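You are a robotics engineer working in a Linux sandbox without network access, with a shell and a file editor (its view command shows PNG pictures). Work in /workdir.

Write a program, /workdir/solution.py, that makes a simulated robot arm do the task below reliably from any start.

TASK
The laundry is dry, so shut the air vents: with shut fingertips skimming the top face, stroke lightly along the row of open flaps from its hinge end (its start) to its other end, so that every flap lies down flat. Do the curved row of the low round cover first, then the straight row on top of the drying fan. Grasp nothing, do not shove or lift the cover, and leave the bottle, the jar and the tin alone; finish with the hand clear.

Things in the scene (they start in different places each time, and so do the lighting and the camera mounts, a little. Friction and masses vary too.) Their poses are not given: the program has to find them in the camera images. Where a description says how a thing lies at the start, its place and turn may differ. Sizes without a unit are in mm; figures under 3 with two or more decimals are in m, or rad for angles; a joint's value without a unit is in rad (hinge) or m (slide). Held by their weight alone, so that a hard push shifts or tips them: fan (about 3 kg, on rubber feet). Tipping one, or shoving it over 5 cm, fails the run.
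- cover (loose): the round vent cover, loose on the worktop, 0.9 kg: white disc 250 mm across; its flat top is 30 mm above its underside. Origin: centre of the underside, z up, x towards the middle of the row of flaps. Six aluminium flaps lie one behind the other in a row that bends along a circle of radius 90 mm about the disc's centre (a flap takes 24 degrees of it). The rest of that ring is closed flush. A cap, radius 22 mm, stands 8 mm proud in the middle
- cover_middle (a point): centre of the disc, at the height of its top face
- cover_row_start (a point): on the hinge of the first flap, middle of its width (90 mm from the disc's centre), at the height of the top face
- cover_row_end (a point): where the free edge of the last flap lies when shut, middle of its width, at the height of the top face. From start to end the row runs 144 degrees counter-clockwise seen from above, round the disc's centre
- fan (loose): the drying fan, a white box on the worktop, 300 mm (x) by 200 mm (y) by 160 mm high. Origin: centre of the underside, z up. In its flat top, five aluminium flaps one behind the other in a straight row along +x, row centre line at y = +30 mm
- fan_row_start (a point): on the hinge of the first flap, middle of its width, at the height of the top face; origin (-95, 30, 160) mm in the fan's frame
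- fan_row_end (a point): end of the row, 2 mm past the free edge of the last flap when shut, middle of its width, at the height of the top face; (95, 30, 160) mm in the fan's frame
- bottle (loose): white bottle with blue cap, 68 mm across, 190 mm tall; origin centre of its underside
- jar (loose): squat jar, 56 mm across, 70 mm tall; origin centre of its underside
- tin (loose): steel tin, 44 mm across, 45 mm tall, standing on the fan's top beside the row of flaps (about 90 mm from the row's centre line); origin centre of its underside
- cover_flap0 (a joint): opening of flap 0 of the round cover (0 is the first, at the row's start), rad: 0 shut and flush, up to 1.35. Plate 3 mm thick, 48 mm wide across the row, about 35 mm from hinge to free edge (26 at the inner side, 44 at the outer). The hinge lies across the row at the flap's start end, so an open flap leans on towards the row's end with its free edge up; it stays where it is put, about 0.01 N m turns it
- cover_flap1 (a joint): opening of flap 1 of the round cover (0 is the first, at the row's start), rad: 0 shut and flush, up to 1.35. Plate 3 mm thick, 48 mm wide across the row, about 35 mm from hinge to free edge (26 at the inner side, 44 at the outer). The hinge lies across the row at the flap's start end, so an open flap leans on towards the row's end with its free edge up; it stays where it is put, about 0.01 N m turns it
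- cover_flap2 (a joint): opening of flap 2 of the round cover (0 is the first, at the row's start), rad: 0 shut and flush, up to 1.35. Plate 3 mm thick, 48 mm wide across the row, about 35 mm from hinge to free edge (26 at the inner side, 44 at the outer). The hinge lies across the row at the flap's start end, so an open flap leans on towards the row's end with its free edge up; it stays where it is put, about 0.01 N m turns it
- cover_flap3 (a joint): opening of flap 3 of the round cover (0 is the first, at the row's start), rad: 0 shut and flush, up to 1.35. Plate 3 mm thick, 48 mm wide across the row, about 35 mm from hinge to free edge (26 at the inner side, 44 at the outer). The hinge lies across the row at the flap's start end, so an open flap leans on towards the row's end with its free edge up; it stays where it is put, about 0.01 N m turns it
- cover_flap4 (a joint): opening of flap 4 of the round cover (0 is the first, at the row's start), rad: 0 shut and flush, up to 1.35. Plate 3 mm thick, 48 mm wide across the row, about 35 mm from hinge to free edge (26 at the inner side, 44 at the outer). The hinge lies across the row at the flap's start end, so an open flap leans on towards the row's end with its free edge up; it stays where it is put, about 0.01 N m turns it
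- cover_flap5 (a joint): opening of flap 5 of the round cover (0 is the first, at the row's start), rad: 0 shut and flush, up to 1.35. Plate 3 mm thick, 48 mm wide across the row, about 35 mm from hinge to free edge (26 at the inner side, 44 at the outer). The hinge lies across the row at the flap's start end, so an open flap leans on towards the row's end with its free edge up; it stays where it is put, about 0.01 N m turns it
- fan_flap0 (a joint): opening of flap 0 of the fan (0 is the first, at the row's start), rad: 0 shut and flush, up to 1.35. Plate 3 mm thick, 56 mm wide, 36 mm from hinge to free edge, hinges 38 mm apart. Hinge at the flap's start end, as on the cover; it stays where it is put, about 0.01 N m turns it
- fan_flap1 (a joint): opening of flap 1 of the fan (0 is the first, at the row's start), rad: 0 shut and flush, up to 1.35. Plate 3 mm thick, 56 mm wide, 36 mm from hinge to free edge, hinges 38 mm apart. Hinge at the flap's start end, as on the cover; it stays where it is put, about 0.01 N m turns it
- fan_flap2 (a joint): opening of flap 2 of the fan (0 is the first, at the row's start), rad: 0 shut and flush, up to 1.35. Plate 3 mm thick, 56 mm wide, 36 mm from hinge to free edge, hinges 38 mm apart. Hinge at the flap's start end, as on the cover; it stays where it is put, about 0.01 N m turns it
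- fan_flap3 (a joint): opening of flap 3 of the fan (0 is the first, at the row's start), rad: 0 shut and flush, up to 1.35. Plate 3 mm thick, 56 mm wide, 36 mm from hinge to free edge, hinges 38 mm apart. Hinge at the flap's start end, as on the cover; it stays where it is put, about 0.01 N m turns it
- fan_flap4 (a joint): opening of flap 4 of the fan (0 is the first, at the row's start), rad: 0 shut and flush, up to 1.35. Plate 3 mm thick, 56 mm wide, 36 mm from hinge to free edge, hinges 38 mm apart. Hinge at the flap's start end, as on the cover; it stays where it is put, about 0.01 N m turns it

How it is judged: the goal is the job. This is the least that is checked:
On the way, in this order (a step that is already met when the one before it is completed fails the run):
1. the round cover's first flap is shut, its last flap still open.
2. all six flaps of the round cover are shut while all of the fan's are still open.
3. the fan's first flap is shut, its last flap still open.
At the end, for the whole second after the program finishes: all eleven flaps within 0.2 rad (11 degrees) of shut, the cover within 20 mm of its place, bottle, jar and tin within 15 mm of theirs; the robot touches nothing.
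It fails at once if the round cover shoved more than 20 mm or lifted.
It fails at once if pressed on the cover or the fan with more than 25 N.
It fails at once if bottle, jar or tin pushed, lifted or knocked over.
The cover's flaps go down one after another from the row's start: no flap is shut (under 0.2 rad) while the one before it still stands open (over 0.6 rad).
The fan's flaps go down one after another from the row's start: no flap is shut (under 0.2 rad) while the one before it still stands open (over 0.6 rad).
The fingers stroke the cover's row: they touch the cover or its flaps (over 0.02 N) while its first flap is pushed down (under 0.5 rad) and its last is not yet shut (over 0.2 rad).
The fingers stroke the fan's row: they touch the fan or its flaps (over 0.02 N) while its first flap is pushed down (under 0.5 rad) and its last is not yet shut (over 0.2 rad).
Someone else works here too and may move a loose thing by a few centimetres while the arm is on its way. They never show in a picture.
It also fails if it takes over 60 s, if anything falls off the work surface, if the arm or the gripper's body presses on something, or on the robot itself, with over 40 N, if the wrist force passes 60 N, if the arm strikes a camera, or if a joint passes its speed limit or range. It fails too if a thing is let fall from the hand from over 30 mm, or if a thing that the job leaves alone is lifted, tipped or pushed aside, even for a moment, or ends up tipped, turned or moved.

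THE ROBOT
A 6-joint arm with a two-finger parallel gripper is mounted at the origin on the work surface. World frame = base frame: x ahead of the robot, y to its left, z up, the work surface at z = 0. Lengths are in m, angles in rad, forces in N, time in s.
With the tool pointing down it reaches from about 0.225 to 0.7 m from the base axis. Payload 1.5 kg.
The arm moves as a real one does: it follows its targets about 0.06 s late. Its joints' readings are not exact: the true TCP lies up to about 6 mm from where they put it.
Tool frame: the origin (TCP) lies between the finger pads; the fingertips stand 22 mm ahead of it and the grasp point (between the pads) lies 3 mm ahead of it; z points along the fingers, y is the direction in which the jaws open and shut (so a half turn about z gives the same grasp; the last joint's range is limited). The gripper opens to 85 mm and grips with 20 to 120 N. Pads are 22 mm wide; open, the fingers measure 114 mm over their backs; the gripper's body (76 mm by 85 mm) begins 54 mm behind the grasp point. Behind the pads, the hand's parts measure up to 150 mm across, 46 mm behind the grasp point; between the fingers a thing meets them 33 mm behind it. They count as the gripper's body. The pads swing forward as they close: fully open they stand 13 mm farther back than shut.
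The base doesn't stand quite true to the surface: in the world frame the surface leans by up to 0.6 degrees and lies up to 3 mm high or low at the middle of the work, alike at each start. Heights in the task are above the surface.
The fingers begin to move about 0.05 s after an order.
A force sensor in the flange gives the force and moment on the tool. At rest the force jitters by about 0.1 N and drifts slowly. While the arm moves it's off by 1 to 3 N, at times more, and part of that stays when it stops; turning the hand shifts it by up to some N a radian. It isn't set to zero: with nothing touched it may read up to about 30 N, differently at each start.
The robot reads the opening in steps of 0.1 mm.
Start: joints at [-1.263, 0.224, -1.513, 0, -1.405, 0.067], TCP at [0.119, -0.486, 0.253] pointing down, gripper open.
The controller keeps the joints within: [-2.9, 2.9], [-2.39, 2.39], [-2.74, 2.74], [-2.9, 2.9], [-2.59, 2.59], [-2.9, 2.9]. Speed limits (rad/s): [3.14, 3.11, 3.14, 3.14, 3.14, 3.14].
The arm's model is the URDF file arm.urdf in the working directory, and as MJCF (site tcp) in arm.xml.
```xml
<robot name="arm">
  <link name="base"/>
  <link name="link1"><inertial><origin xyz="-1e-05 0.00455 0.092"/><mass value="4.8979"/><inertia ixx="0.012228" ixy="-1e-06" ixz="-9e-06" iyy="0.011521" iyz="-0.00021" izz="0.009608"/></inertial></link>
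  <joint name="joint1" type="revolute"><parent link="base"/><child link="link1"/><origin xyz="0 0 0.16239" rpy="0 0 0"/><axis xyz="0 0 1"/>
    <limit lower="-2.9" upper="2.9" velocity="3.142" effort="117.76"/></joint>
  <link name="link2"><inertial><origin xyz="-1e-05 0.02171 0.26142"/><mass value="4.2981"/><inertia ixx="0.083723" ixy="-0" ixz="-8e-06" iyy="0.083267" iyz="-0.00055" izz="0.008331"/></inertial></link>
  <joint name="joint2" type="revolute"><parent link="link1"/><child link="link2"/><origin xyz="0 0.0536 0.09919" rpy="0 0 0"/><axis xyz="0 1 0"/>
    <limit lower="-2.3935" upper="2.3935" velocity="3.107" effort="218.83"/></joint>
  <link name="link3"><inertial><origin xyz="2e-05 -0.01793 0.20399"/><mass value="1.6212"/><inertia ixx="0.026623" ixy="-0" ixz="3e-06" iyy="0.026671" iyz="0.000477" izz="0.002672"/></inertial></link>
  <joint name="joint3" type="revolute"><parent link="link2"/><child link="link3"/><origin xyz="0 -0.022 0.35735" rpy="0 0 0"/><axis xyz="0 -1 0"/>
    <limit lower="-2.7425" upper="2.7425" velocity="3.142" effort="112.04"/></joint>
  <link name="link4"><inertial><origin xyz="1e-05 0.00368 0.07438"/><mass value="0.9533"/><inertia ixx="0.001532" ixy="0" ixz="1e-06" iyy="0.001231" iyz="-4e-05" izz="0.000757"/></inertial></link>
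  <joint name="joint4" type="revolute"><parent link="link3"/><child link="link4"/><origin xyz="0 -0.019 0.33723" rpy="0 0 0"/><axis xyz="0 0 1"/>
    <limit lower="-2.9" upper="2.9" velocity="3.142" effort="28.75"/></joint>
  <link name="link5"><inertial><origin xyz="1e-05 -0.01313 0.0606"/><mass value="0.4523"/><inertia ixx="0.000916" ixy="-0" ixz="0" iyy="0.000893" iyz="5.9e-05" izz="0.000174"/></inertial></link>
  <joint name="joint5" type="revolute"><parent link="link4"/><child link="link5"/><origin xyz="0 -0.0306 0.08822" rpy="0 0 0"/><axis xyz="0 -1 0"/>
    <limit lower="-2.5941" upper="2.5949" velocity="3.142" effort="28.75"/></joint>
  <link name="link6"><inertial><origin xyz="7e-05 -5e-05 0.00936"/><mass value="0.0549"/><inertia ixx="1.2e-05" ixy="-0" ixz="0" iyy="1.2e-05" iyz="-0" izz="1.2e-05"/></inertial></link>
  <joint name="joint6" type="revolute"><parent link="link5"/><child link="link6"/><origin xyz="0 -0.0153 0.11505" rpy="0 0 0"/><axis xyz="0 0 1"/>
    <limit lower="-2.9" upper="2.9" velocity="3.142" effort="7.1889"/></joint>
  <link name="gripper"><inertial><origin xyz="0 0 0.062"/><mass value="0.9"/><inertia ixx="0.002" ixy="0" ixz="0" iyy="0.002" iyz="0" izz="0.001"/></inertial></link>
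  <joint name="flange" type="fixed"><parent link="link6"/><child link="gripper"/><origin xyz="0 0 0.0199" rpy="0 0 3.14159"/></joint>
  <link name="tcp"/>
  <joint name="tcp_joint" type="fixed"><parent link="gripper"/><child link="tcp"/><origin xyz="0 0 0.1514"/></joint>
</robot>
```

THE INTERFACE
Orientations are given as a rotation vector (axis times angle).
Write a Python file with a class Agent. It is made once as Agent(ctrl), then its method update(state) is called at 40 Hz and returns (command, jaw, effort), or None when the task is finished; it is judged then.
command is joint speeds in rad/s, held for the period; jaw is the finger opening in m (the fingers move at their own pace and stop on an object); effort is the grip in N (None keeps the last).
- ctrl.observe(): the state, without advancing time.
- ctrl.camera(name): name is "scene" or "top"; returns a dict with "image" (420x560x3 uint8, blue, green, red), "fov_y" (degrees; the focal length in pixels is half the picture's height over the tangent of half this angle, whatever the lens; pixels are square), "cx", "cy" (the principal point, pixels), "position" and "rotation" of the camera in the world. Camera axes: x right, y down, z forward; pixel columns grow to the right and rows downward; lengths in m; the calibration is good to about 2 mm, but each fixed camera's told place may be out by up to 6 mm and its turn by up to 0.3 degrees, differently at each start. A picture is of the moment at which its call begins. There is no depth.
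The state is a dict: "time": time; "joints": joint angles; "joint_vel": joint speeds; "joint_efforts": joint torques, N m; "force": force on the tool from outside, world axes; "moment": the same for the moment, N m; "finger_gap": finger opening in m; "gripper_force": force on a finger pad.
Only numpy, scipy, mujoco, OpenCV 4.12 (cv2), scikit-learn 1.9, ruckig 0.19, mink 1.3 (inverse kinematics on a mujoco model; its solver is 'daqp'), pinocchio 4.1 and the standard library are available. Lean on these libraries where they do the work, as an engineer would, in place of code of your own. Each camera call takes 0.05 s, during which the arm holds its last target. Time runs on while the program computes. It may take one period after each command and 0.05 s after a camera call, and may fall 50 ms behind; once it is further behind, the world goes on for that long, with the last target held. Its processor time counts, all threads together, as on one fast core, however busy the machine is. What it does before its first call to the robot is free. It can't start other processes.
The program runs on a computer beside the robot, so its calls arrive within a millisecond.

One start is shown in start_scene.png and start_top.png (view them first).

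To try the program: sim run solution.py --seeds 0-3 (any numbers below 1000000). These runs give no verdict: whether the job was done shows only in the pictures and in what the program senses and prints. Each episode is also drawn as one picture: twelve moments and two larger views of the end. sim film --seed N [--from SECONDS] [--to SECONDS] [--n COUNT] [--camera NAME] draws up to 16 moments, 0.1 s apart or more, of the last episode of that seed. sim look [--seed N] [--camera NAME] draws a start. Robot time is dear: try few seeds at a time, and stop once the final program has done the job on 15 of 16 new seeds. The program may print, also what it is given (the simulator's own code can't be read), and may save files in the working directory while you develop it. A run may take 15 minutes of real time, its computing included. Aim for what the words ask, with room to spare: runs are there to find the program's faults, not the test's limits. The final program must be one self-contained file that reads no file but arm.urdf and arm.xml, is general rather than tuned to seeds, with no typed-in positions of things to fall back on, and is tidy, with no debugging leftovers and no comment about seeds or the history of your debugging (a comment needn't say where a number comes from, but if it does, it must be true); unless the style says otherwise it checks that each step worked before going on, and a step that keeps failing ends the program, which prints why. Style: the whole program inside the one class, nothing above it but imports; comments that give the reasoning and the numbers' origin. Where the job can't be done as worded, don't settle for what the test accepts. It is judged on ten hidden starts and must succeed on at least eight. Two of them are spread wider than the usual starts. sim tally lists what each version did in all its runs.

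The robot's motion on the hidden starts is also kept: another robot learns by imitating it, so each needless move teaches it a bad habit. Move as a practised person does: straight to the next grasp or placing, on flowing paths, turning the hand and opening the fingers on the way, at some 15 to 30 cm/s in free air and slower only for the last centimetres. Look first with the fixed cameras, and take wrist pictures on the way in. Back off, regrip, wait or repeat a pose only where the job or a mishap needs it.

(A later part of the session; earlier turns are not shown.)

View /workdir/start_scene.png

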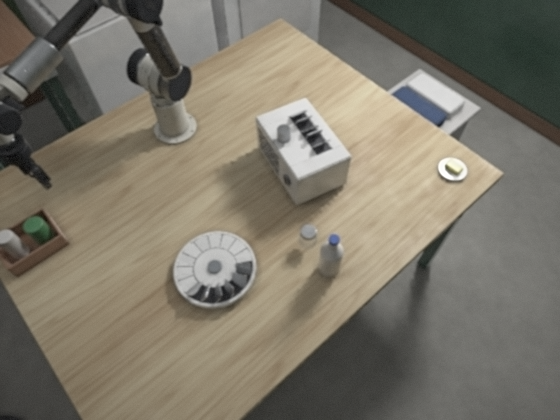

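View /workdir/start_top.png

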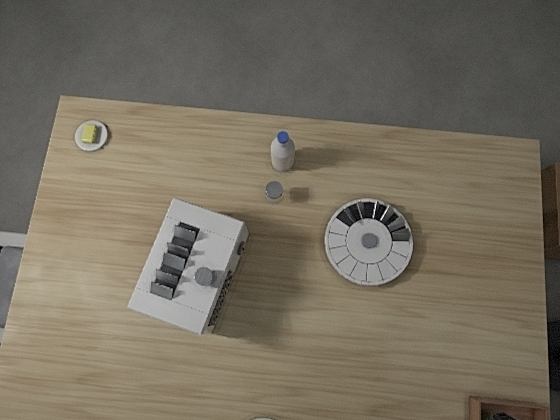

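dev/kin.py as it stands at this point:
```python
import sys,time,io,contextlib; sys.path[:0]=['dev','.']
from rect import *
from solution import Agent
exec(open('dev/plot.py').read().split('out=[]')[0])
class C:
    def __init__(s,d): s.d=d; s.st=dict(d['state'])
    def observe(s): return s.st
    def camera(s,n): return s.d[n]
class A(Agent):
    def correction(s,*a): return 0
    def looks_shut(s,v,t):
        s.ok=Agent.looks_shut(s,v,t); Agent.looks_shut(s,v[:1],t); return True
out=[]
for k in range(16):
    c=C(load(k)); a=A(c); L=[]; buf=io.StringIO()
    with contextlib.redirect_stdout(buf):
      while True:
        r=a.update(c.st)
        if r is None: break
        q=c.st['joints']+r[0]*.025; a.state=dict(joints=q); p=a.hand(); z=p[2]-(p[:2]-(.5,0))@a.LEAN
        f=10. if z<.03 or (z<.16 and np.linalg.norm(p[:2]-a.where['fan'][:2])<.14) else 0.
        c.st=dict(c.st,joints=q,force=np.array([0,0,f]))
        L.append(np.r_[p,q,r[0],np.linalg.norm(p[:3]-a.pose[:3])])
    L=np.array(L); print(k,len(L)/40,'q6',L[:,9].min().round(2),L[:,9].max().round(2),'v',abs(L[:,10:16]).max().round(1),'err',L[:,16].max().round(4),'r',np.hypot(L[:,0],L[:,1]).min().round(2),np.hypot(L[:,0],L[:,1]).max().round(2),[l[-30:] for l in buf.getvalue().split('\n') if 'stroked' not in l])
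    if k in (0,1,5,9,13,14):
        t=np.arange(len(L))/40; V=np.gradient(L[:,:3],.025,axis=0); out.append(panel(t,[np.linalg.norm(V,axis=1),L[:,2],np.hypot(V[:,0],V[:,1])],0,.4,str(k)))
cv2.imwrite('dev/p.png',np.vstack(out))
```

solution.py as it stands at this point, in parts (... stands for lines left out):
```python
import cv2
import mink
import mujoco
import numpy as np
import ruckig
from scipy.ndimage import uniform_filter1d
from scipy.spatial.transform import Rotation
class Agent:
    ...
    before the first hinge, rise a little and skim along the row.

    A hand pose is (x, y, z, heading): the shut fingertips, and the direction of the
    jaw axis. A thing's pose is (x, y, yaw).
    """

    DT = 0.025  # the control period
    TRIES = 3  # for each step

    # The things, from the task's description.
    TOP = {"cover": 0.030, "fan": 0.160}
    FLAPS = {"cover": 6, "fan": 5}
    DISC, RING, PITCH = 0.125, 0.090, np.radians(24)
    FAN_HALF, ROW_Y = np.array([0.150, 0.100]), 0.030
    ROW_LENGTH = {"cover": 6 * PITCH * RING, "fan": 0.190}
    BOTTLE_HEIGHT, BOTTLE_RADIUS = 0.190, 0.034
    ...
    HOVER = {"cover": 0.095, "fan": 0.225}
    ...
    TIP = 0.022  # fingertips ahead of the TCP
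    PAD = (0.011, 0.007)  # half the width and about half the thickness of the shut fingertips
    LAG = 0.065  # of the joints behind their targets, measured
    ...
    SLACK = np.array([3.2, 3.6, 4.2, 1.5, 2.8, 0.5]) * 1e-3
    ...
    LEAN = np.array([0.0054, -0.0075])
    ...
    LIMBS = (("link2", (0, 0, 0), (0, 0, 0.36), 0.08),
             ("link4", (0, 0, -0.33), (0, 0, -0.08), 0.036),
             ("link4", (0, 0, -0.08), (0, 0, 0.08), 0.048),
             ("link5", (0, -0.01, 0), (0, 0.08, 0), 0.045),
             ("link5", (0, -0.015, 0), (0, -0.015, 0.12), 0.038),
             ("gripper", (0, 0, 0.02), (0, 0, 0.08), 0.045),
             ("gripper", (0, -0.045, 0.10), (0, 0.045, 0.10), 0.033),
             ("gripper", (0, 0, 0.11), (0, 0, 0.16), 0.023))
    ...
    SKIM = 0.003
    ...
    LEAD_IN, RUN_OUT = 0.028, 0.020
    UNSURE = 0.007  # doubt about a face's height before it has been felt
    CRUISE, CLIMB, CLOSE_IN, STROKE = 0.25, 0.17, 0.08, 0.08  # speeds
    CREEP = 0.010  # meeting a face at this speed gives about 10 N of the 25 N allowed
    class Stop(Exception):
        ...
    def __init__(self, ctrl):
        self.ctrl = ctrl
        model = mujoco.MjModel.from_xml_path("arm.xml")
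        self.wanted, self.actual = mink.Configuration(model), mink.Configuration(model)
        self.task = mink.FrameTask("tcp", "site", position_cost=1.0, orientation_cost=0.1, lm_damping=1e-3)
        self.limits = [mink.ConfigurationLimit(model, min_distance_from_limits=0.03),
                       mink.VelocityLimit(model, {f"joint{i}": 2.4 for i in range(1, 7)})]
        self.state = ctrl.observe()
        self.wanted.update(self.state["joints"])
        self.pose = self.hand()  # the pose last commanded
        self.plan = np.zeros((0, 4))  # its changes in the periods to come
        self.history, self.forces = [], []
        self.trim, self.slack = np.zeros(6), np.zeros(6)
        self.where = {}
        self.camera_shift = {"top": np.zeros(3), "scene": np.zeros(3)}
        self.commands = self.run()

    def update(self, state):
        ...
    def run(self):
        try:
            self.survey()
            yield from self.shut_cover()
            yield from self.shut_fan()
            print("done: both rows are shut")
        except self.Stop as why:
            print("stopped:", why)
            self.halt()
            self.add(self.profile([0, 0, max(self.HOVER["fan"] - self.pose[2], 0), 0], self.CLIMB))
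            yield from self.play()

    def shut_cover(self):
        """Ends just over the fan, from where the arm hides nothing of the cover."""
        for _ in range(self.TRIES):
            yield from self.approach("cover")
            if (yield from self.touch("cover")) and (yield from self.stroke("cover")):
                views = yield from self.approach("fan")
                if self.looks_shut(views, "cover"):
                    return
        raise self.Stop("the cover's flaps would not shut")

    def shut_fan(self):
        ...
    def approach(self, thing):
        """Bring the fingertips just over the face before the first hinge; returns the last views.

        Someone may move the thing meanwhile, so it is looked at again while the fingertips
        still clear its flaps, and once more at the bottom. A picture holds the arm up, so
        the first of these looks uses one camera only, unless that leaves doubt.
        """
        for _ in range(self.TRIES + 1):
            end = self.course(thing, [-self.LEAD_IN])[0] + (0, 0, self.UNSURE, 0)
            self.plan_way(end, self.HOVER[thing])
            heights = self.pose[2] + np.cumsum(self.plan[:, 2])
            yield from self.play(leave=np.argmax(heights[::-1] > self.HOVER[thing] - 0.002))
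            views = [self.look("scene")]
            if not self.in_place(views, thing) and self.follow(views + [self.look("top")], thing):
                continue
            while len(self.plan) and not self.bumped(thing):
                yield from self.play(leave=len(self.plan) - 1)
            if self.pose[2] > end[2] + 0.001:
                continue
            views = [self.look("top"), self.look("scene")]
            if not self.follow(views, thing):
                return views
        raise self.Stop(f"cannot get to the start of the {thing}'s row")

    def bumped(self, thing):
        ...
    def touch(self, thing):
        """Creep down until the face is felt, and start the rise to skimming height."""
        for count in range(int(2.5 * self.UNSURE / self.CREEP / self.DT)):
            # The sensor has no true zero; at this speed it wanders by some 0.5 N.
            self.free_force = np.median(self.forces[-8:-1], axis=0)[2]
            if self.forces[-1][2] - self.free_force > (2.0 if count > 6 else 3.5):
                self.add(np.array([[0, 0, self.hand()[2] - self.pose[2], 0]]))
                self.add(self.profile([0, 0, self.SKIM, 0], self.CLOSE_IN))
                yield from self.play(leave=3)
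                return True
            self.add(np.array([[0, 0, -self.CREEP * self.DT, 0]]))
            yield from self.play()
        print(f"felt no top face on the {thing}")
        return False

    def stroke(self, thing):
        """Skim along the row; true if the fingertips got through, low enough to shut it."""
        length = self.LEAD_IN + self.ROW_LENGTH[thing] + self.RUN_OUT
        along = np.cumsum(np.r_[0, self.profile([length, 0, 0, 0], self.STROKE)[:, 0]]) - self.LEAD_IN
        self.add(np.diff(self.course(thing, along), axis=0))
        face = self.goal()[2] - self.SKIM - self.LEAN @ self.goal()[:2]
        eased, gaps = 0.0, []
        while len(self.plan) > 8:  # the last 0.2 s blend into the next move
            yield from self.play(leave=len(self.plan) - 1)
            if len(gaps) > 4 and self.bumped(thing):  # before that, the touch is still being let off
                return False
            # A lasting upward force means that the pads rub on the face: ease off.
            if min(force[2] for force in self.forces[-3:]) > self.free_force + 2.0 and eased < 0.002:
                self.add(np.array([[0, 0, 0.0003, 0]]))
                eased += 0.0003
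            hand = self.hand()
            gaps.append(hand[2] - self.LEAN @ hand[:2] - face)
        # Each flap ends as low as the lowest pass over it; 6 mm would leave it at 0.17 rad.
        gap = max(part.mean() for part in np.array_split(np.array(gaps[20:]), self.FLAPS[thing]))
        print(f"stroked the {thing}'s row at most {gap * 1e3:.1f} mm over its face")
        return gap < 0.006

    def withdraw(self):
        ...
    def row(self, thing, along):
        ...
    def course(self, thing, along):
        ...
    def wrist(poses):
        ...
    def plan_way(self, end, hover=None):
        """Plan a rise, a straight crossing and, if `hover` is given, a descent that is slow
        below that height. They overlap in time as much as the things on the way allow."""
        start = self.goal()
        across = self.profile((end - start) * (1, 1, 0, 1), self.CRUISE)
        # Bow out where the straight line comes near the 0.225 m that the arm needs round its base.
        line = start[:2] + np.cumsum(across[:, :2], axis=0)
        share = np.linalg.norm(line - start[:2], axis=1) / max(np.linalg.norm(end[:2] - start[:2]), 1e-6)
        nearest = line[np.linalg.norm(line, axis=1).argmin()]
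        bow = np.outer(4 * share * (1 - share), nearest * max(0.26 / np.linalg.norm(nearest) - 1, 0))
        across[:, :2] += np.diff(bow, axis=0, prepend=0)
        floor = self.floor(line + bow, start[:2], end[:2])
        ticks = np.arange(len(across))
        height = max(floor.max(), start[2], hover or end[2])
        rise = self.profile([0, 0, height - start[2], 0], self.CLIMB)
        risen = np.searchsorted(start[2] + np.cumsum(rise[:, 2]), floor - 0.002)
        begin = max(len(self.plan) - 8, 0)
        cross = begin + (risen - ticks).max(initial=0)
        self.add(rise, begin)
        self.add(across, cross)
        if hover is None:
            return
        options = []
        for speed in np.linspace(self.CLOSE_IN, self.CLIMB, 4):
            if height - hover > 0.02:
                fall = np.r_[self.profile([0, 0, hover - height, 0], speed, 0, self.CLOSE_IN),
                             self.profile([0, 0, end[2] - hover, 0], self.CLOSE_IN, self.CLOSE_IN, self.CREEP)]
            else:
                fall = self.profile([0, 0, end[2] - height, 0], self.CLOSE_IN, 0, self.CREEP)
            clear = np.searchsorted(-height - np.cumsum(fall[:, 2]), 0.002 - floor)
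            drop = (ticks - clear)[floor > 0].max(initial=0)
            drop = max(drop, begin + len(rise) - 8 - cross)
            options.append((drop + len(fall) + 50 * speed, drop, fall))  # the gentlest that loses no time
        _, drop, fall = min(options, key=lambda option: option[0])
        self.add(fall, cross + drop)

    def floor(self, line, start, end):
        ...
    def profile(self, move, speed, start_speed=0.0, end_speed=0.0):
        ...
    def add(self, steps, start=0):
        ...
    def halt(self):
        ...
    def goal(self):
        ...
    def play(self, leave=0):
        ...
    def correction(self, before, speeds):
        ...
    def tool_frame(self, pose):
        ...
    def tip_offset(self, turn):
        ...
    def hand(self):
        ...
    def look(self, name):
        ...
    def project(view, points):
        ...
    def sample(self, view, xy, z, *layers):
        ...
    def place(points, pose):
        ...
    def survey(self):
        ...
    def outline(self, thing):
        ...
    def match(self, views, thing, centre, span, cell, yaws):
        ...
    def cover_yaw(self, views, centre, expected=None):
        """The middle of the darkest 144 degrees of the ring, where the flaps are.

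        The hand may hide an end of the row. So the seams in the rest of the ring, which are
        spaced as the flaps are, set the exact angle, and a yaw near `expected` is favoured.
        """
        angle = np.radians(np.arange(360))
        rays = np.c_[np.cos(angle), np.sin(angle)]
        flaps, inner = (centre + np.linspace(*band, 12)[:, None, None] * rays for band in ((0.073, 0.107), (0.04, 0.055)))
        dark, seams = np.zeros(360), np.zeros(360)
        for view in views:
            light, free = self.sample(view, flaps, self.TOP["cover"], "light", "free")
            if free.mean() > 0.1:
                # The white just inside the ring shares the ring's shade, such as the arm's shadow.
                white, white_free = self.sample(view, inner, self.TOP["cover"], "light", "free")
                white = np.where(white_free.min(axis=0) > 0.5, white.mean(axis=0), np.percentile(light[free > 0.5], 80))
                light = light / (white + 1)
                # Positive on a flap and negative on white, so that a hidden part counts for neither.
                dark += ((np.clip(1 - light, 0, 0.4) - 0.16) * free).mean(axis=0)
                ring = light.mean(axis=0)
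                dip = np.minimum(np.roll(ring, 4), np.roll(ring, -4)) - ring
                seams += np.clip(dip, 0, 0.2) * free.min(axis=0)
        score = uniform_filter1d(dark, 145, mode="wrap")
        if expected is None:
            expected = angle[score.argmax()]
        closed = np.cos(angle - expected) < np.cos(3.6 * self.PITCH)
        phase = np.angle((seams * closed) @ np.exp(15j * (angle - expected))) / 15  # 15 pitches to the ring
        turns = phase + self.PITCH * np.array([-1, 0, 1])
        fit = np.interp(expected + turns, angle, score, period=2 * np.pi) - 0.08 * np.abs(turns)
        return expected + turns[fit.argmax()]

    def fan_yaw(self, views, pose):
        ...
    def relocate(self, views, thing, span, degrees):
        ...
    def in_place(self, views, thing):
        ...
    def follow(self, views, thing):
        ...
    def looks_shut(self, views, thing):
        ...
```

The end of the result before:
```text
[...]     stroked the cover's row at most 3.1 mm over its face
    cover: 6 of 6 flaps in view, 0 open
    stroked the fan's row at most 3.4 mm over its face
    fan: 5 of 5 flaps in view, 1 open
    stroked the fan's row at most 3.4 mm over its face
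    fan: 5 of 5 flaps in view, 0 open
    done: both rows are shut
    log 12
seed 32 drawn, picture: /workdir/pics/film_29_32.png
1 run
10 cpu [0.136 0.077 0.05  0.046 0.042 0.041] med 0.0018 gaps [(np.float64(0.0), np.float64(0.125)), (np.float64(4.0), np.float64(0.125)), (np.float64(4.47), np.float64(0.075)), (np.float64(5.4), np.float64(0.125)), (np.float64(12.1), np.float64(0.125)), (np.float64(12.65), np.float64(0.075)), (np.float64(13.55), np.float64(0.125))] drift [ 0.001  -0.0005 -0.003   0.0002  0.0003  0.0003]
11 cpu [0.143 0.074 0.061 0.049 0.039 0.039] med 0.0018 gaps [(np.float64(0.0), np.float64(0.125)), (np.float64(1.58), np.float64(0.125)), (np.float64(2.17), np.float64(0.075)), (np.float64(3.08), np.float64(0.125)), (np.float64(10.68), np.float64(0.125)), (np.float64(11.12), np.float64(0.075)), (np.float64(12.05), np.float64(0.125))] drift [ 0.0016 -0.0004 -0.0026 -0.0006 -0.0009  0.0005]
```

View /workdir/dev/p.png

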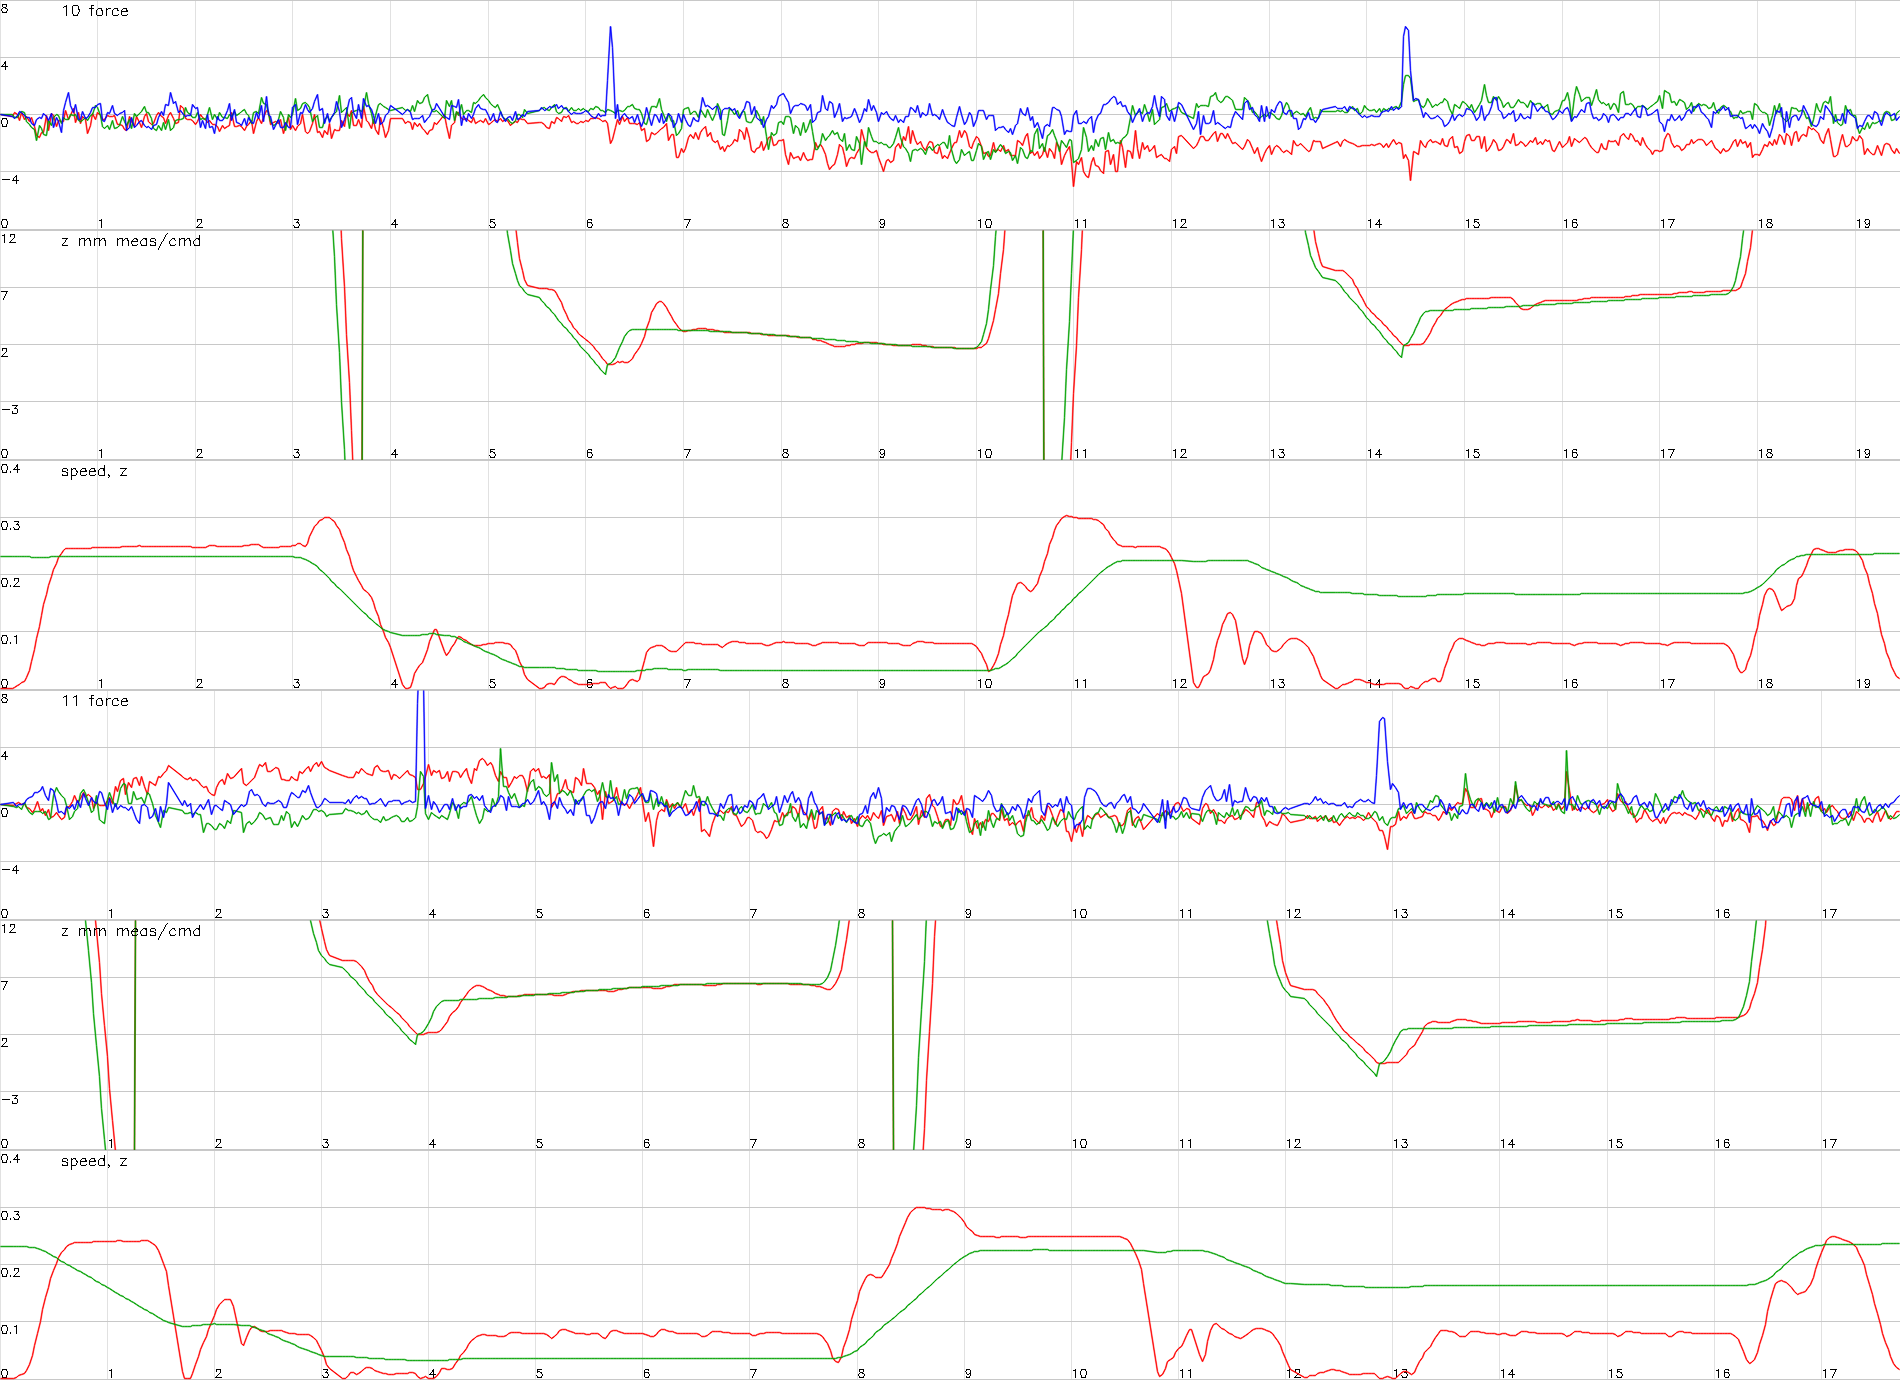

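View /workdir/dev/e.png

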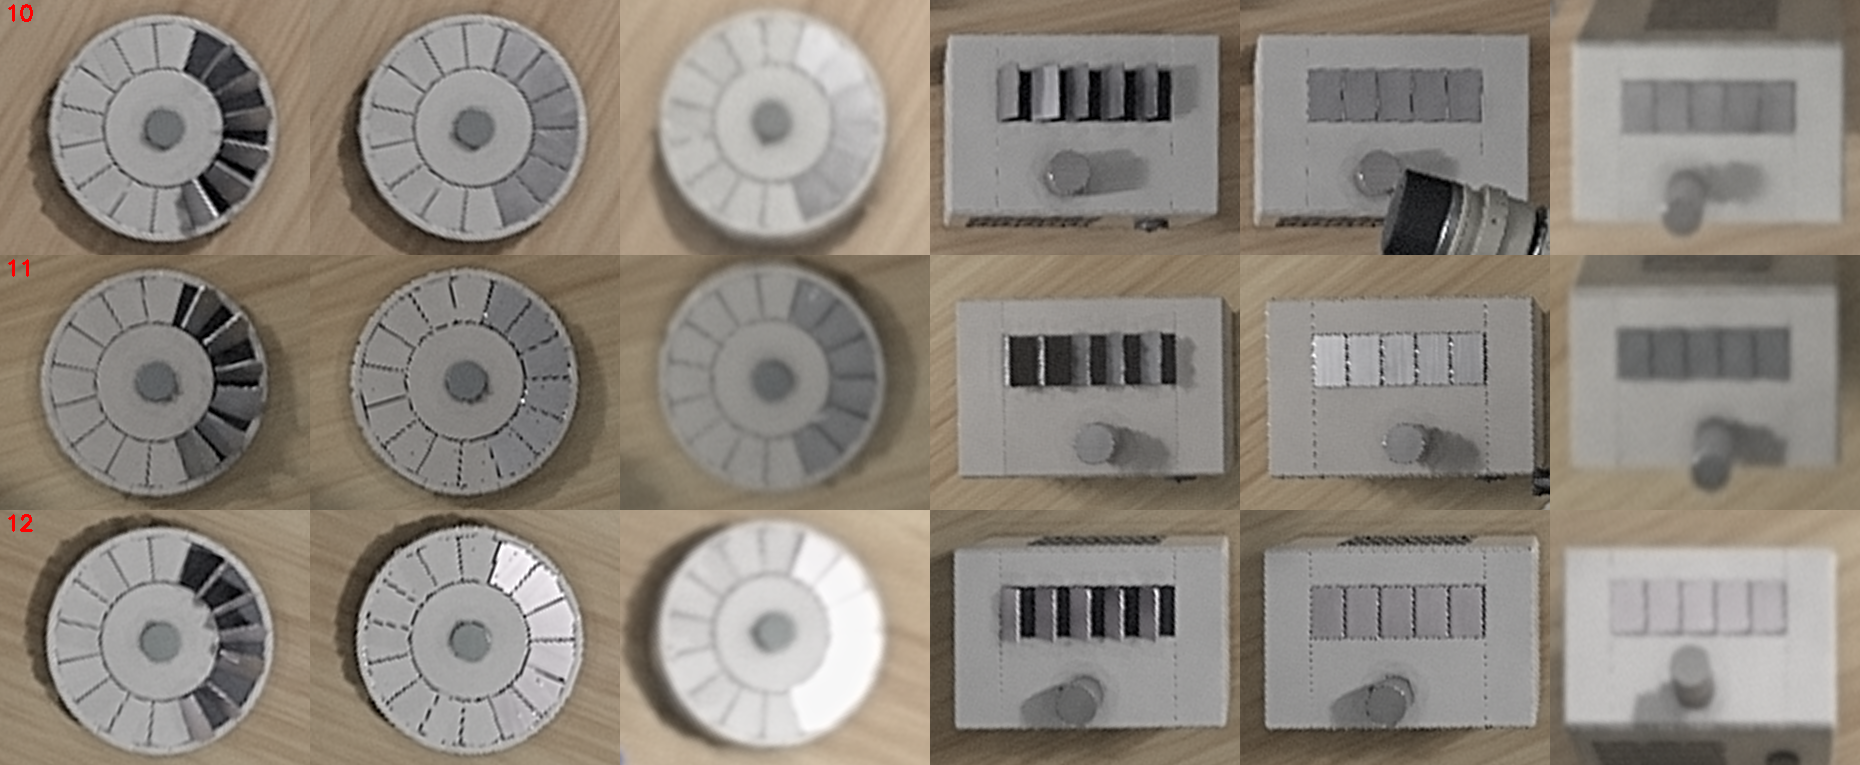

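```bash
cd /workdir; python3 - <<'E'
s=open('solution.py').read()
def rep(a,b):
    global s
    assert s.count(a)==1,a
    s=s.replace(a,b)
rep("""            yield from self.approach("cover")
""","""            views = yield from self.approach("cover")
            self.follow(views, "fan")  # the way on from here must clear it
""")
rep("yield from self.play(leave=3)","yield from self.play()")
rep("and start the rise to skimming height","and rise to skimming height")
rep("if len(gaps) > 4 and self.bumped(thing):  # before that, the touch is still being let off","if self.bumped(thing):")
rep("""        self.history, self.forces = [], []
        self.trim, self.slack = np.zeros(6), np.zeros(6)
        self.where = {}
""","""        self.history, self.forces = [], []  # the latest wanted joint angles and force readings
        self.free_force = 0.0  # the upward force read with nothing touched
        self.trim, self.slack = np.zeros(6), np.zeros(6)  # see correction()
        self.where = {}  # the things' poses, as last seen
""")
rep("""            if self.pose[2] > end[2] + 0.001:
""","""            if self.pose[2] > end[2] + 0.001:  # halted short of the face
""")
rep("""            # The sensor has no true zero; at this speed it wanders by some 0.5 N.
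""","""            # The sensor has no true zero. It wanders by some 0.5 N here, more just after braking.
""")
rep("""                self.add(np.array([[0, 0, self.hand()[2] - self.pose[2], 0]]))
""","""                self.add(np.array([[0, 0, self.hand()[2] - self.pose[2], 0]]))  # the target had run ahead
""")
rep("""        # Each flap ends as low as the lowest pass over it; 6 mm would leave it at 0.17 rad.
""","""        # The mean gap over each flap, without the lead-in; 6 mm would leave a flap at 0.17 rad.
""")
rep("""            drop = max(drop, begin + len(rise) - 8 - cross)
            options.append((drop + len(fall) + 50 * speed, drop, fall))  # the gentlest that loses no time
""","""            drop = max(drop, begin + len(rise) - 8 - cross)
            # The soonest to arrive; between equals the gentlest, which gives the straightest path.
            options.append((drop + len(fall) + 50 * speed, drop, fall))
""")
rep("""        begin = max(len(self.plan) - 8, 0)
""","""        begin = max(len(self.plan) - self.BLEND, 0)
""")
rep("len(rise) - 8 - cross","len(rise) - self.BLEND - cross")
rep("while len(self.plan) > 8:  # the last 0.2 s blend into the next move","while len(self.plan) > self.BLEND:")
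rep("    TRIES = 3  # for each step\n","    BLEND = 8  # periods by which the end of one move overlaps the next\n    TRIES = 3  # for each step\n")
rep("""        flaps, inner = (centre + np.linspace(*band, 12)[:, None, None] * rays for band in ((0.073, 0.107), (0.04, 0.055)))
""","""        flaps, inner = (centre + np.linspace(*band, 12)[:, None, None] * rays
                        for band in ((0.073, 0.107), (0.040, 0.055)))
""")
rep("""                white = np.where(white_free.min(axis=0) > 0.5, white.mean(axis=0), np.percentile(light[free > 0.5], 80))
                light = light / (white + 1)
""","""                usual = np.percentile(light[free > 0.5], 80)
                light = light / (np.where(white_free.min(axis=0) > 0.5, white.mean(axis=0), usual) + 1)
""")
open('solution.py','w').write(s)
E
awk 'length>120{print FILENAME": "FNR}' solution.py; sed -n 1,290p solution.py; python3 dev/kin.py | cut -c1-60 | head -4
```

```text
import cv2
import mink
import mujoco
import numpy as np
import ruckig
from scipy.ndimage import uniform_filter1d
from scipy.spatial.transform import Rotation


class Agent:
    """Strokes shut the flaps of the round cover, then those of the fan.

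    The fixed cameras give each thing's place and turn, to a few millimetres. That is
    ample across a flap but not in height, so the fingertips feel for the top face just
    before the first hinge, rise a little and skim along the row.

    A hand pose is (x, y, z, heading): the shut fingertips, and the direction of the
    jaw axis. A thing's pose is (x, y, yaw).
    """

    DT = 0.025  # the control period
    BLEND = 8  # periods by which the end of one move overlaps the next
    TRIES = 3  # for each step

    # The things, from the task's description.
    TOP = {"cover": 0.030, "fan": 0.160}
    FLAPS = {"cover": 6, "fan": 5}
    DISC, RING, PITCH = 0.125, 0.090, np.radians(24)
    FAN_HALF, ROW_Y = np.array([0.150, 0.100]), 0.030
    ROW_LENGTH = {"cover": 6 * PITCH * RING, "fan": 0.190}
    BOTTLE_HEIGHT, BOTTLE_RADIUS = 0.190, 0.034
    # 20 mm over the cover's open flaps (and so over the jar), and over the tin on the fan.
    HOVER = {"cover": 0.095, "fan": 0.225}

    # The robot.
    TIP = 0.022  # fingertips ahead of the TCP
    PAD = (0.011, 0.007)  # half the width and about half the thickness of the shut fingertips
    LAG = 0.065  # of the joints behind their targets, measured
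    # A reversing joint sticks until its target has gone on by twice this (rad), measured.
    SLACK = np.array([3.2, 3.6, 4.2, 1.5, 2.8, 0.5]) * 1e-3
    # Rise of the surface per metre of x and y, measured by touch; the same at each start.
    LEAN = np.array([0.0054, -0.0075])
    # What the arm hides, as capsules (link, end, end, radius) sized from the pictures.
    LIMBS = (("link2", (0, 0, 0), (0, 0, 0.36), 0.08),
             ("link4", (0, 0, -0.33), (0, 0, -0.08), 0.036),
             ("link4", (0, 0, -0.08), (0, 0, 0.08), 0.048),
             ("link5", (0, -0.01, 0), (0, 0.08, 0), 0.045),
             ("link5", (0, -0.015, 0), (0, -0.015, 0.12), 0.038),
             ("gripper", (0, 0, 0.02), (0, 0, 0.08), 0.045),
             ("gripper", (0, -0.045, 0.10), (0, 0.045, 0.10), 0.033),
             ("gripper", (0, 0, 0.11), (0, 0, 0.16), 0.023))

    # The stroke. Fingertips 3 mm over the face leave a 35 mm flap at 0.09 rad. They must
    # not rub on the face itself: the pads grip well enough to drag the cover along.
    SKIM = 0.003
    # Before the first hinge and past the row's end: half a fingertip, plus the errors of
    # camera and arm. The lead-in also has room for the fingers' sloping backs.
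    LEAD_IN, RUN_OUT = 0.028, 0.020
    UNSURE = 0.007  # doubt about a face's height before it has been felt
    CRUISE, CLIMB, CLOSE_IN, STROKE = 0.25, 0.17, 0.08, 0.08  # speeds
    CREEP = 0.010  # meeting a face at this speed gives about 10 N of the 25 N allowed

    class Stop(Exception):
        """A step has failed for good; the text says why."""

    def __init__(self, ctrl):
        self.ctrl = ctrl
        model = mujoco.MjModel.from_xml_path("arm.xml")
        self.wanted, self.actual = mink.Configuration(model), mink.Configuration(model)
        self.task = mink.FrameTask("tcp", "site", position_cost=1.0, orientation_cost=0.1, lm_damping=1e-3)
        self.limits = [mink.ConfigurationLimit(model, min_distance_from_limits=0.03),
                       mink.VelocityLimit(model, {f"joint{i}": 2.4 for i in range(1, 7)})]
        self.state = ctrl.observe()
        self.wanted.update(self.state["joints"])
        self.pose = self.hand()  # the pose last commanded
        self.plan = np.zeros((0, 4))  # its changes in the periods to come
        self.history, self.forces = [], []  # the latest wanted joint angles and force readings
        self.free_force = 0.0  # the upward force read with nothing touched
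        self.trim, self.slack = np.zeros(6), np.zeros(6)  # see correction()
        self.where = {}  # the things' poses, as last seen
        self.camera_shift = {"top": np.zeros(3), "scene": np.zeros(3)}
        self.commands = self.run()

    def update(self, state):
        self.state = state
        self.forces = self.forces[-15:] + [np.array(state["force"])]
        command = next(self.commands, None)
        return None if command is None else (command, 0.0, 20.0)  # the fingers shut on the way

    # ---------------------------------------------------------------- the job

    def run(self):
        try:
            self.survey()
            yield from self.shut_cover()
            yield from self.shut_fan()
            print("done: both rows are shut")
        except self.Stop as why:
            print("stopped:", why)
            self.halt()
            self.add(self.profile([0, 0, max(self.HOVER["fan"] - self.pose[2], 0), 0], self.CLIMB))
            yield from self.play()

    def shut_cover(self):
        """Ends just over the fan, from where the arm hides nothing of the cover."""
        for _ in range(self.TRIES):
            views = yield from self.approach("cover")
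            self.follow(views, "fan")  # the way on from here must clear it
            if (yield from self.touch("cover")) and (yield from self.stroke("cover")):
                views = yield from self.approach("fan")
                if self.looks_shut(views, "cover"):
                    return
        raise self.Stop("the cover's flaps would not shut")

    def shut_fan(self):
        for attempt in range(self.TRIES):
            if attempt:
                yield from self.approach("fan")
            if (yield from self.touch("fan")) and (yield from self.stroke("fan")):
                yield from self.withdraw()
                if self.looks_shut([self.look("top"), self.look("scene")], "fan"):
                    return
        raise self.Stop("the fan's flaps would not shut")

    def approach(self, thing):
        """Bring the fingertips just over the face before the first hinge; returns the last views.

        Someone may move the thing meanwhile, so it is looked at again while the fingertips
        still clear its flaps, and once more at the bottom. A picture holds the arm up, so
        the first of these looks uses one camera only, unless that leaves doubt.
        """
        for _ in range(self.TRIES + 1):
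            end = self.course(thing, [-self.LEAD_IN])[0] + (0, 0, self.UNSURE, 0)
            self.plan_way(end, self.HOVER[thing])
            heights = self.pose[2] + np.cumsum(self.plan[:, 2])
            yield from self.play(leave=np.argmax(heights[::-1] > self.HOVER[thing] - 0.002))
            views = [self.look("scene")]
            if not self.in_place(views, thing) and self.follow(views + [self.look("top")], thing):
                continue
            while len(self.plan) and not self.bumped(thing):
                yield from self.play(leave=len(self.plan) - 1)
            if self.pose[2] > end[2] + 0.001:  # halted short of the face
                continue
            views = [self.look("top"), self.look("scene")]
            if not self.follow(views, thing):
                return views
        raise self.Stop(f"cannot get to the start of the {thing}'s row")

    def bumped(self, thing):
        """If the force has jumped well beyond the 3 N that a flap takes, halt and return true."""
        if np.linalg.norm(self.forces[-1] - np.median(self.forces, axis=0)) < 10:
            return False
        print(f"the fingers caught on the {thing}")
        self.halt()
        return True

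    def touch(self, thing):
        """Creep down until the face is felt, and rise to skimming height."""
        for count in range(int(2.5 * self.UNSURE / self.CREEP / self.DT)):
            # The sensor has no true zero. It wanders by some 0.5 N here, more just after braking.
            self.free_force = np.median(self.forces[-8:-1], axis=0)[2]
            if self.forces[-1][2] - self.free_force > (2.0 if count > 6 else 3.5):
                self.add(np.array([[0, 0, self.hand()[2] - self.pose[2], 0]]))  # the target had run ahead
                self.add(self.profile([0, 0, self.SKIM, 0], self.CLOSE_IN))
                yield from self.play()
                return True
            self.add(np.array([[0, 0, -self.CREEP * self.DT, 0]]))
            yield from self.play()
        print(f"felt no top face on the {thing}")
        return False

    def stroke(self, thing):
        """Skim along the row; true if the fingertips got through, low enough to shut it."""
        length = self.LEAD_IN + self.ROW_LENGTH[thing] + self.RUN_OUT
        along = np.cumsum(np.r_[0, self.profile([length, 0, 0, 0], self.STROKE)[:, 0]]) - self.LEAD_IN
        self.add(np.diff(self.course(thing, along), axis=0))
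        face = self.goal()[2] - self.SKIM - self.LEAN @ self.goal()[:2]
        eased, gaps = 0.0, []
        while len(self.plan) > self.BLEND:
            yield from self.play(leave=len(self.plan) - 1)
            if self.bumped(thing):
                return False
            # A lasting upward force means that the pads rub on the face: ease off.
            if min(force[2] for force in self.forces[-3:]) > self.free_force + 2.0 and eased < 0.002:
                self.add(np.array([[0, 0, 0.0003, 0]]))
                eased += 0.0003
            hand = self.hand()
            gaps.append(hand[2] - self.LEAN @ hand[:2] - face)
        # The mean gap over each flap, without the lead-in; 6 mm would leave a flap at 0.17 rad.
        gap = max(part.mean() for part in np.array_split(np.array(gaps[20:]), self.FLAPS[thing]))
        print(f"stroked the {thing}'s row at most {gap * 1e3:.1f} mm over its face")
        return gap < 0.006

    def withdraw(self):
        """Lift off the fan and draw back towards the base until the top camera sees the row."""
        end = self.goal()
        nearest = np.linalg.norm(self.row("fan", [0, self.ROW_LENGTH["fan"]])[:, :2], axis=1).min()
        end[:2] *= max(nearest - 0.18, 0.28) / np.linalg.norm(end[:2])
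        end[2] = self.HOVER["fan"] + 0.01
        self.plan_way(end)
        yield from self.play()

    # ---------------------------------------------------------------- paths

    def row(self, thing, along):
        """Hand poses on the top face, `along` metres from the first hinge, heading along the row."""
        pose, along = self.where[thing], np.asarray(along, float)
        if thing == "cover":
            angle = (along - self.ROW_LENGTH[thing] / 2) / self.RING
            local, heading = self.RING * np.c_[np.cos(angle), np.sin(angle)], angle + np.pi / 2
        else:
            heading = np.zeros_like(along)
            local = np.c_[along - self.ROW_LENGTH[thing] / 2, heading + self.ROW_Y]
        xy = self.place(local, pose)
        return np.c_[xy, self.TOP[thing] + (xy - (0.5, 0)) @ self.LEAN, heading + pose[2]]

    def course(self, thing, along):
        """As row(), with the nearest half turn of the hand that the last joint allows.

        With its wide side along the row the hand stays within the cover's rim, clear of
        whatever stands beside it, and well away from the tin.
        """
        whole = self.row(thing, np.linspace(-self.LEAD_IN, self.ROW_LENGTH[thing] + self.RUN_OUT, 12))
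        turn = self.goal()[3] - whole[0, 3]
        halves = np.pi * (np.round(turn / np.pi) + np.arange(-2, 3))
        excess = np.maximum(np.abs(self.wrist(whole) - halves[:, None]).max(axis=1) - 2.8, 0)
        poses = self.row(thing, along)
        poses[:, 3] += halves[np.argmin(20 * excess + np.abs(halves - turn))]
        wrist = self.wrist(poses)
        poses[:, 3] += wrist - np.clip(wrist, -2.8, 2.8)  # at the joint's limit the hand stops turning
        return poses

    @staticmethod
    def wrist(poses):
        """The last joint's angle. By the model the tool lies 33.3 mm beside the arm's plane."""
        x, y, _, heading = poses.T
        return np.arctan2(y, x) + np.arcsin(0.0333 / np.hypot(x, y)) - heading - np.pi / 2

    def plan_way(self, end, hover=None):
        """Plan a rise, a straight crossing and, if `hover` is given, a descent that is slow
        below that height. They overlap in time as much as the things on the way allow."""
        start = self.goal()
        across = self.profile((end - start) * (1, 1, 0, 1), self.CRUISE)
        # Bow out where the straight line comes near the 0.225 m that the arm needs round its base.
        line = start[:2] + np.cumsum(across[:, :2], axis=0)
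        share = np.linalg.norm(line - start[:2], axis=1) / max(np.linalg.norm(end[:2] - start[:2]), 1e-6)
        nearest = line[np.linalg.norm(line, axis=1).argmin()]
        bow = np.outer(4 * share * (1 - share), nearest * max(0.26 / np.linalg.norm(nearest) - 1, 0))
        across[:, :2] += np.diff(bow, axis=0, prepend=0)
        floor = self.floor(line + bow, start[:2], end[:2])
        ticks = np.arange(len(across))
        height = max(floor.max(), start[2], hover or end[2])
        rise = self.profile([0, 0, height - start[2], 0], self.CLIMB)
        risen = np.searchsorted(start[2] + np.cumsum(rise[:, 2]), floor - 0.002)
        begin = max(len(self.plan) - self.BLEND, 0)
        cross = begin + (risen - ticks).max(initial=0)
        self.add(rise, begin)
        self.add(across, cross)
        if hover is None:
            return
        options = []
        for speed in np.linspace(self.CLOSE_IN, self.CLIMB, 4):
            if height - hover > 0.02:
                fall = np.r_[self.profile([0, 0, hover - height, 0], speed, 0, self.CLOSE_IN),
                             self.profile([0, 0, end[2] - hover, 0], self.CLOSE_IN, self.CLOSE_IN, self.CREEP)]
            else:
                fall = self.profile([0, 0, end[2] - height, 0], self.CLOSE_IN, 0, self.CREEP)
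            clear = np.searchsorted(-height - np.cumsum(fall[:, 2]), 0.002 - floor)
            drop = (ticks - clear)[floor > 0].max(initial=0)
            drop = max(drop, begin + len(rise) - self.BLEND - cross)
            # The soonest to arrive; between equals the gentlest, which gives the straightest path.
            options.append((drop + len(fall) + 50 * speed, drop, fall))
        _, drop, fall = min(options, key=lambda option: option[0])
        self.add(fall, cross + drop)

    def floor(self, line, start, end):
        """The lowest safe fingertip height at each point of a way from start to end."""
        gone = np.minimum(np.linalg.norm(line - start, axis=1), np.linalg.norm(line - end, axis=1))
        margin = np.minimum(gone / 2, 0.05)  # for a thing that is moved while the hand is on its way
        local = self.place(line - self.where["fan"][:2], (0, 0, -self.where["fan"][2]))
        to_fan = np.linalg.norm(np.maximum(np.abs(local) - self.FAN_HALF, 0), axis=1)
        to_bottle = np.linalg.norm(line - self.where["bottle"], axis=1) - self.BOTTLE_RADIUS
        floor = np.full(len(line), self.HOVER["cover"])
        for gap, over in ((to_fan, self.HOVER["fan"]), (to_bottle, self.BOTTLE_HEIGHT + 0.02)):
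            # The fingers are slim for 45 mm; above that the hand is up to 150 mm across.
            for radius, above_tips in ((0.035, 0.0), (0.075, 0.045)):
                floor = np.maximum(floor, np.where(gap < radius + margin, over - above_tips, 0))
        return np.where(gone < 0.008, 0, floor)  # straight above either end there is room

    def profile(self, move, speed, start_speed=0.0, end_speed=0.0):
0 17.075 q6 -2.75 1.32 v 1.0 err 0.0001 r 0.33 0.63 [': 6 of
1 18.775 q6 -1.0 2.02 v 1.1 err 0.0001 r 0.32 0.7 [': 6 of 6
2 17.35 q6 -2.62 0.59 v 1.0 err 0.0001 r 0.35 0.75 [': 6 of 
3 17.375 q6 -2.61 1.08 v 1.0 err 0.0001 r 0.32 0.71 [': 6 of
```

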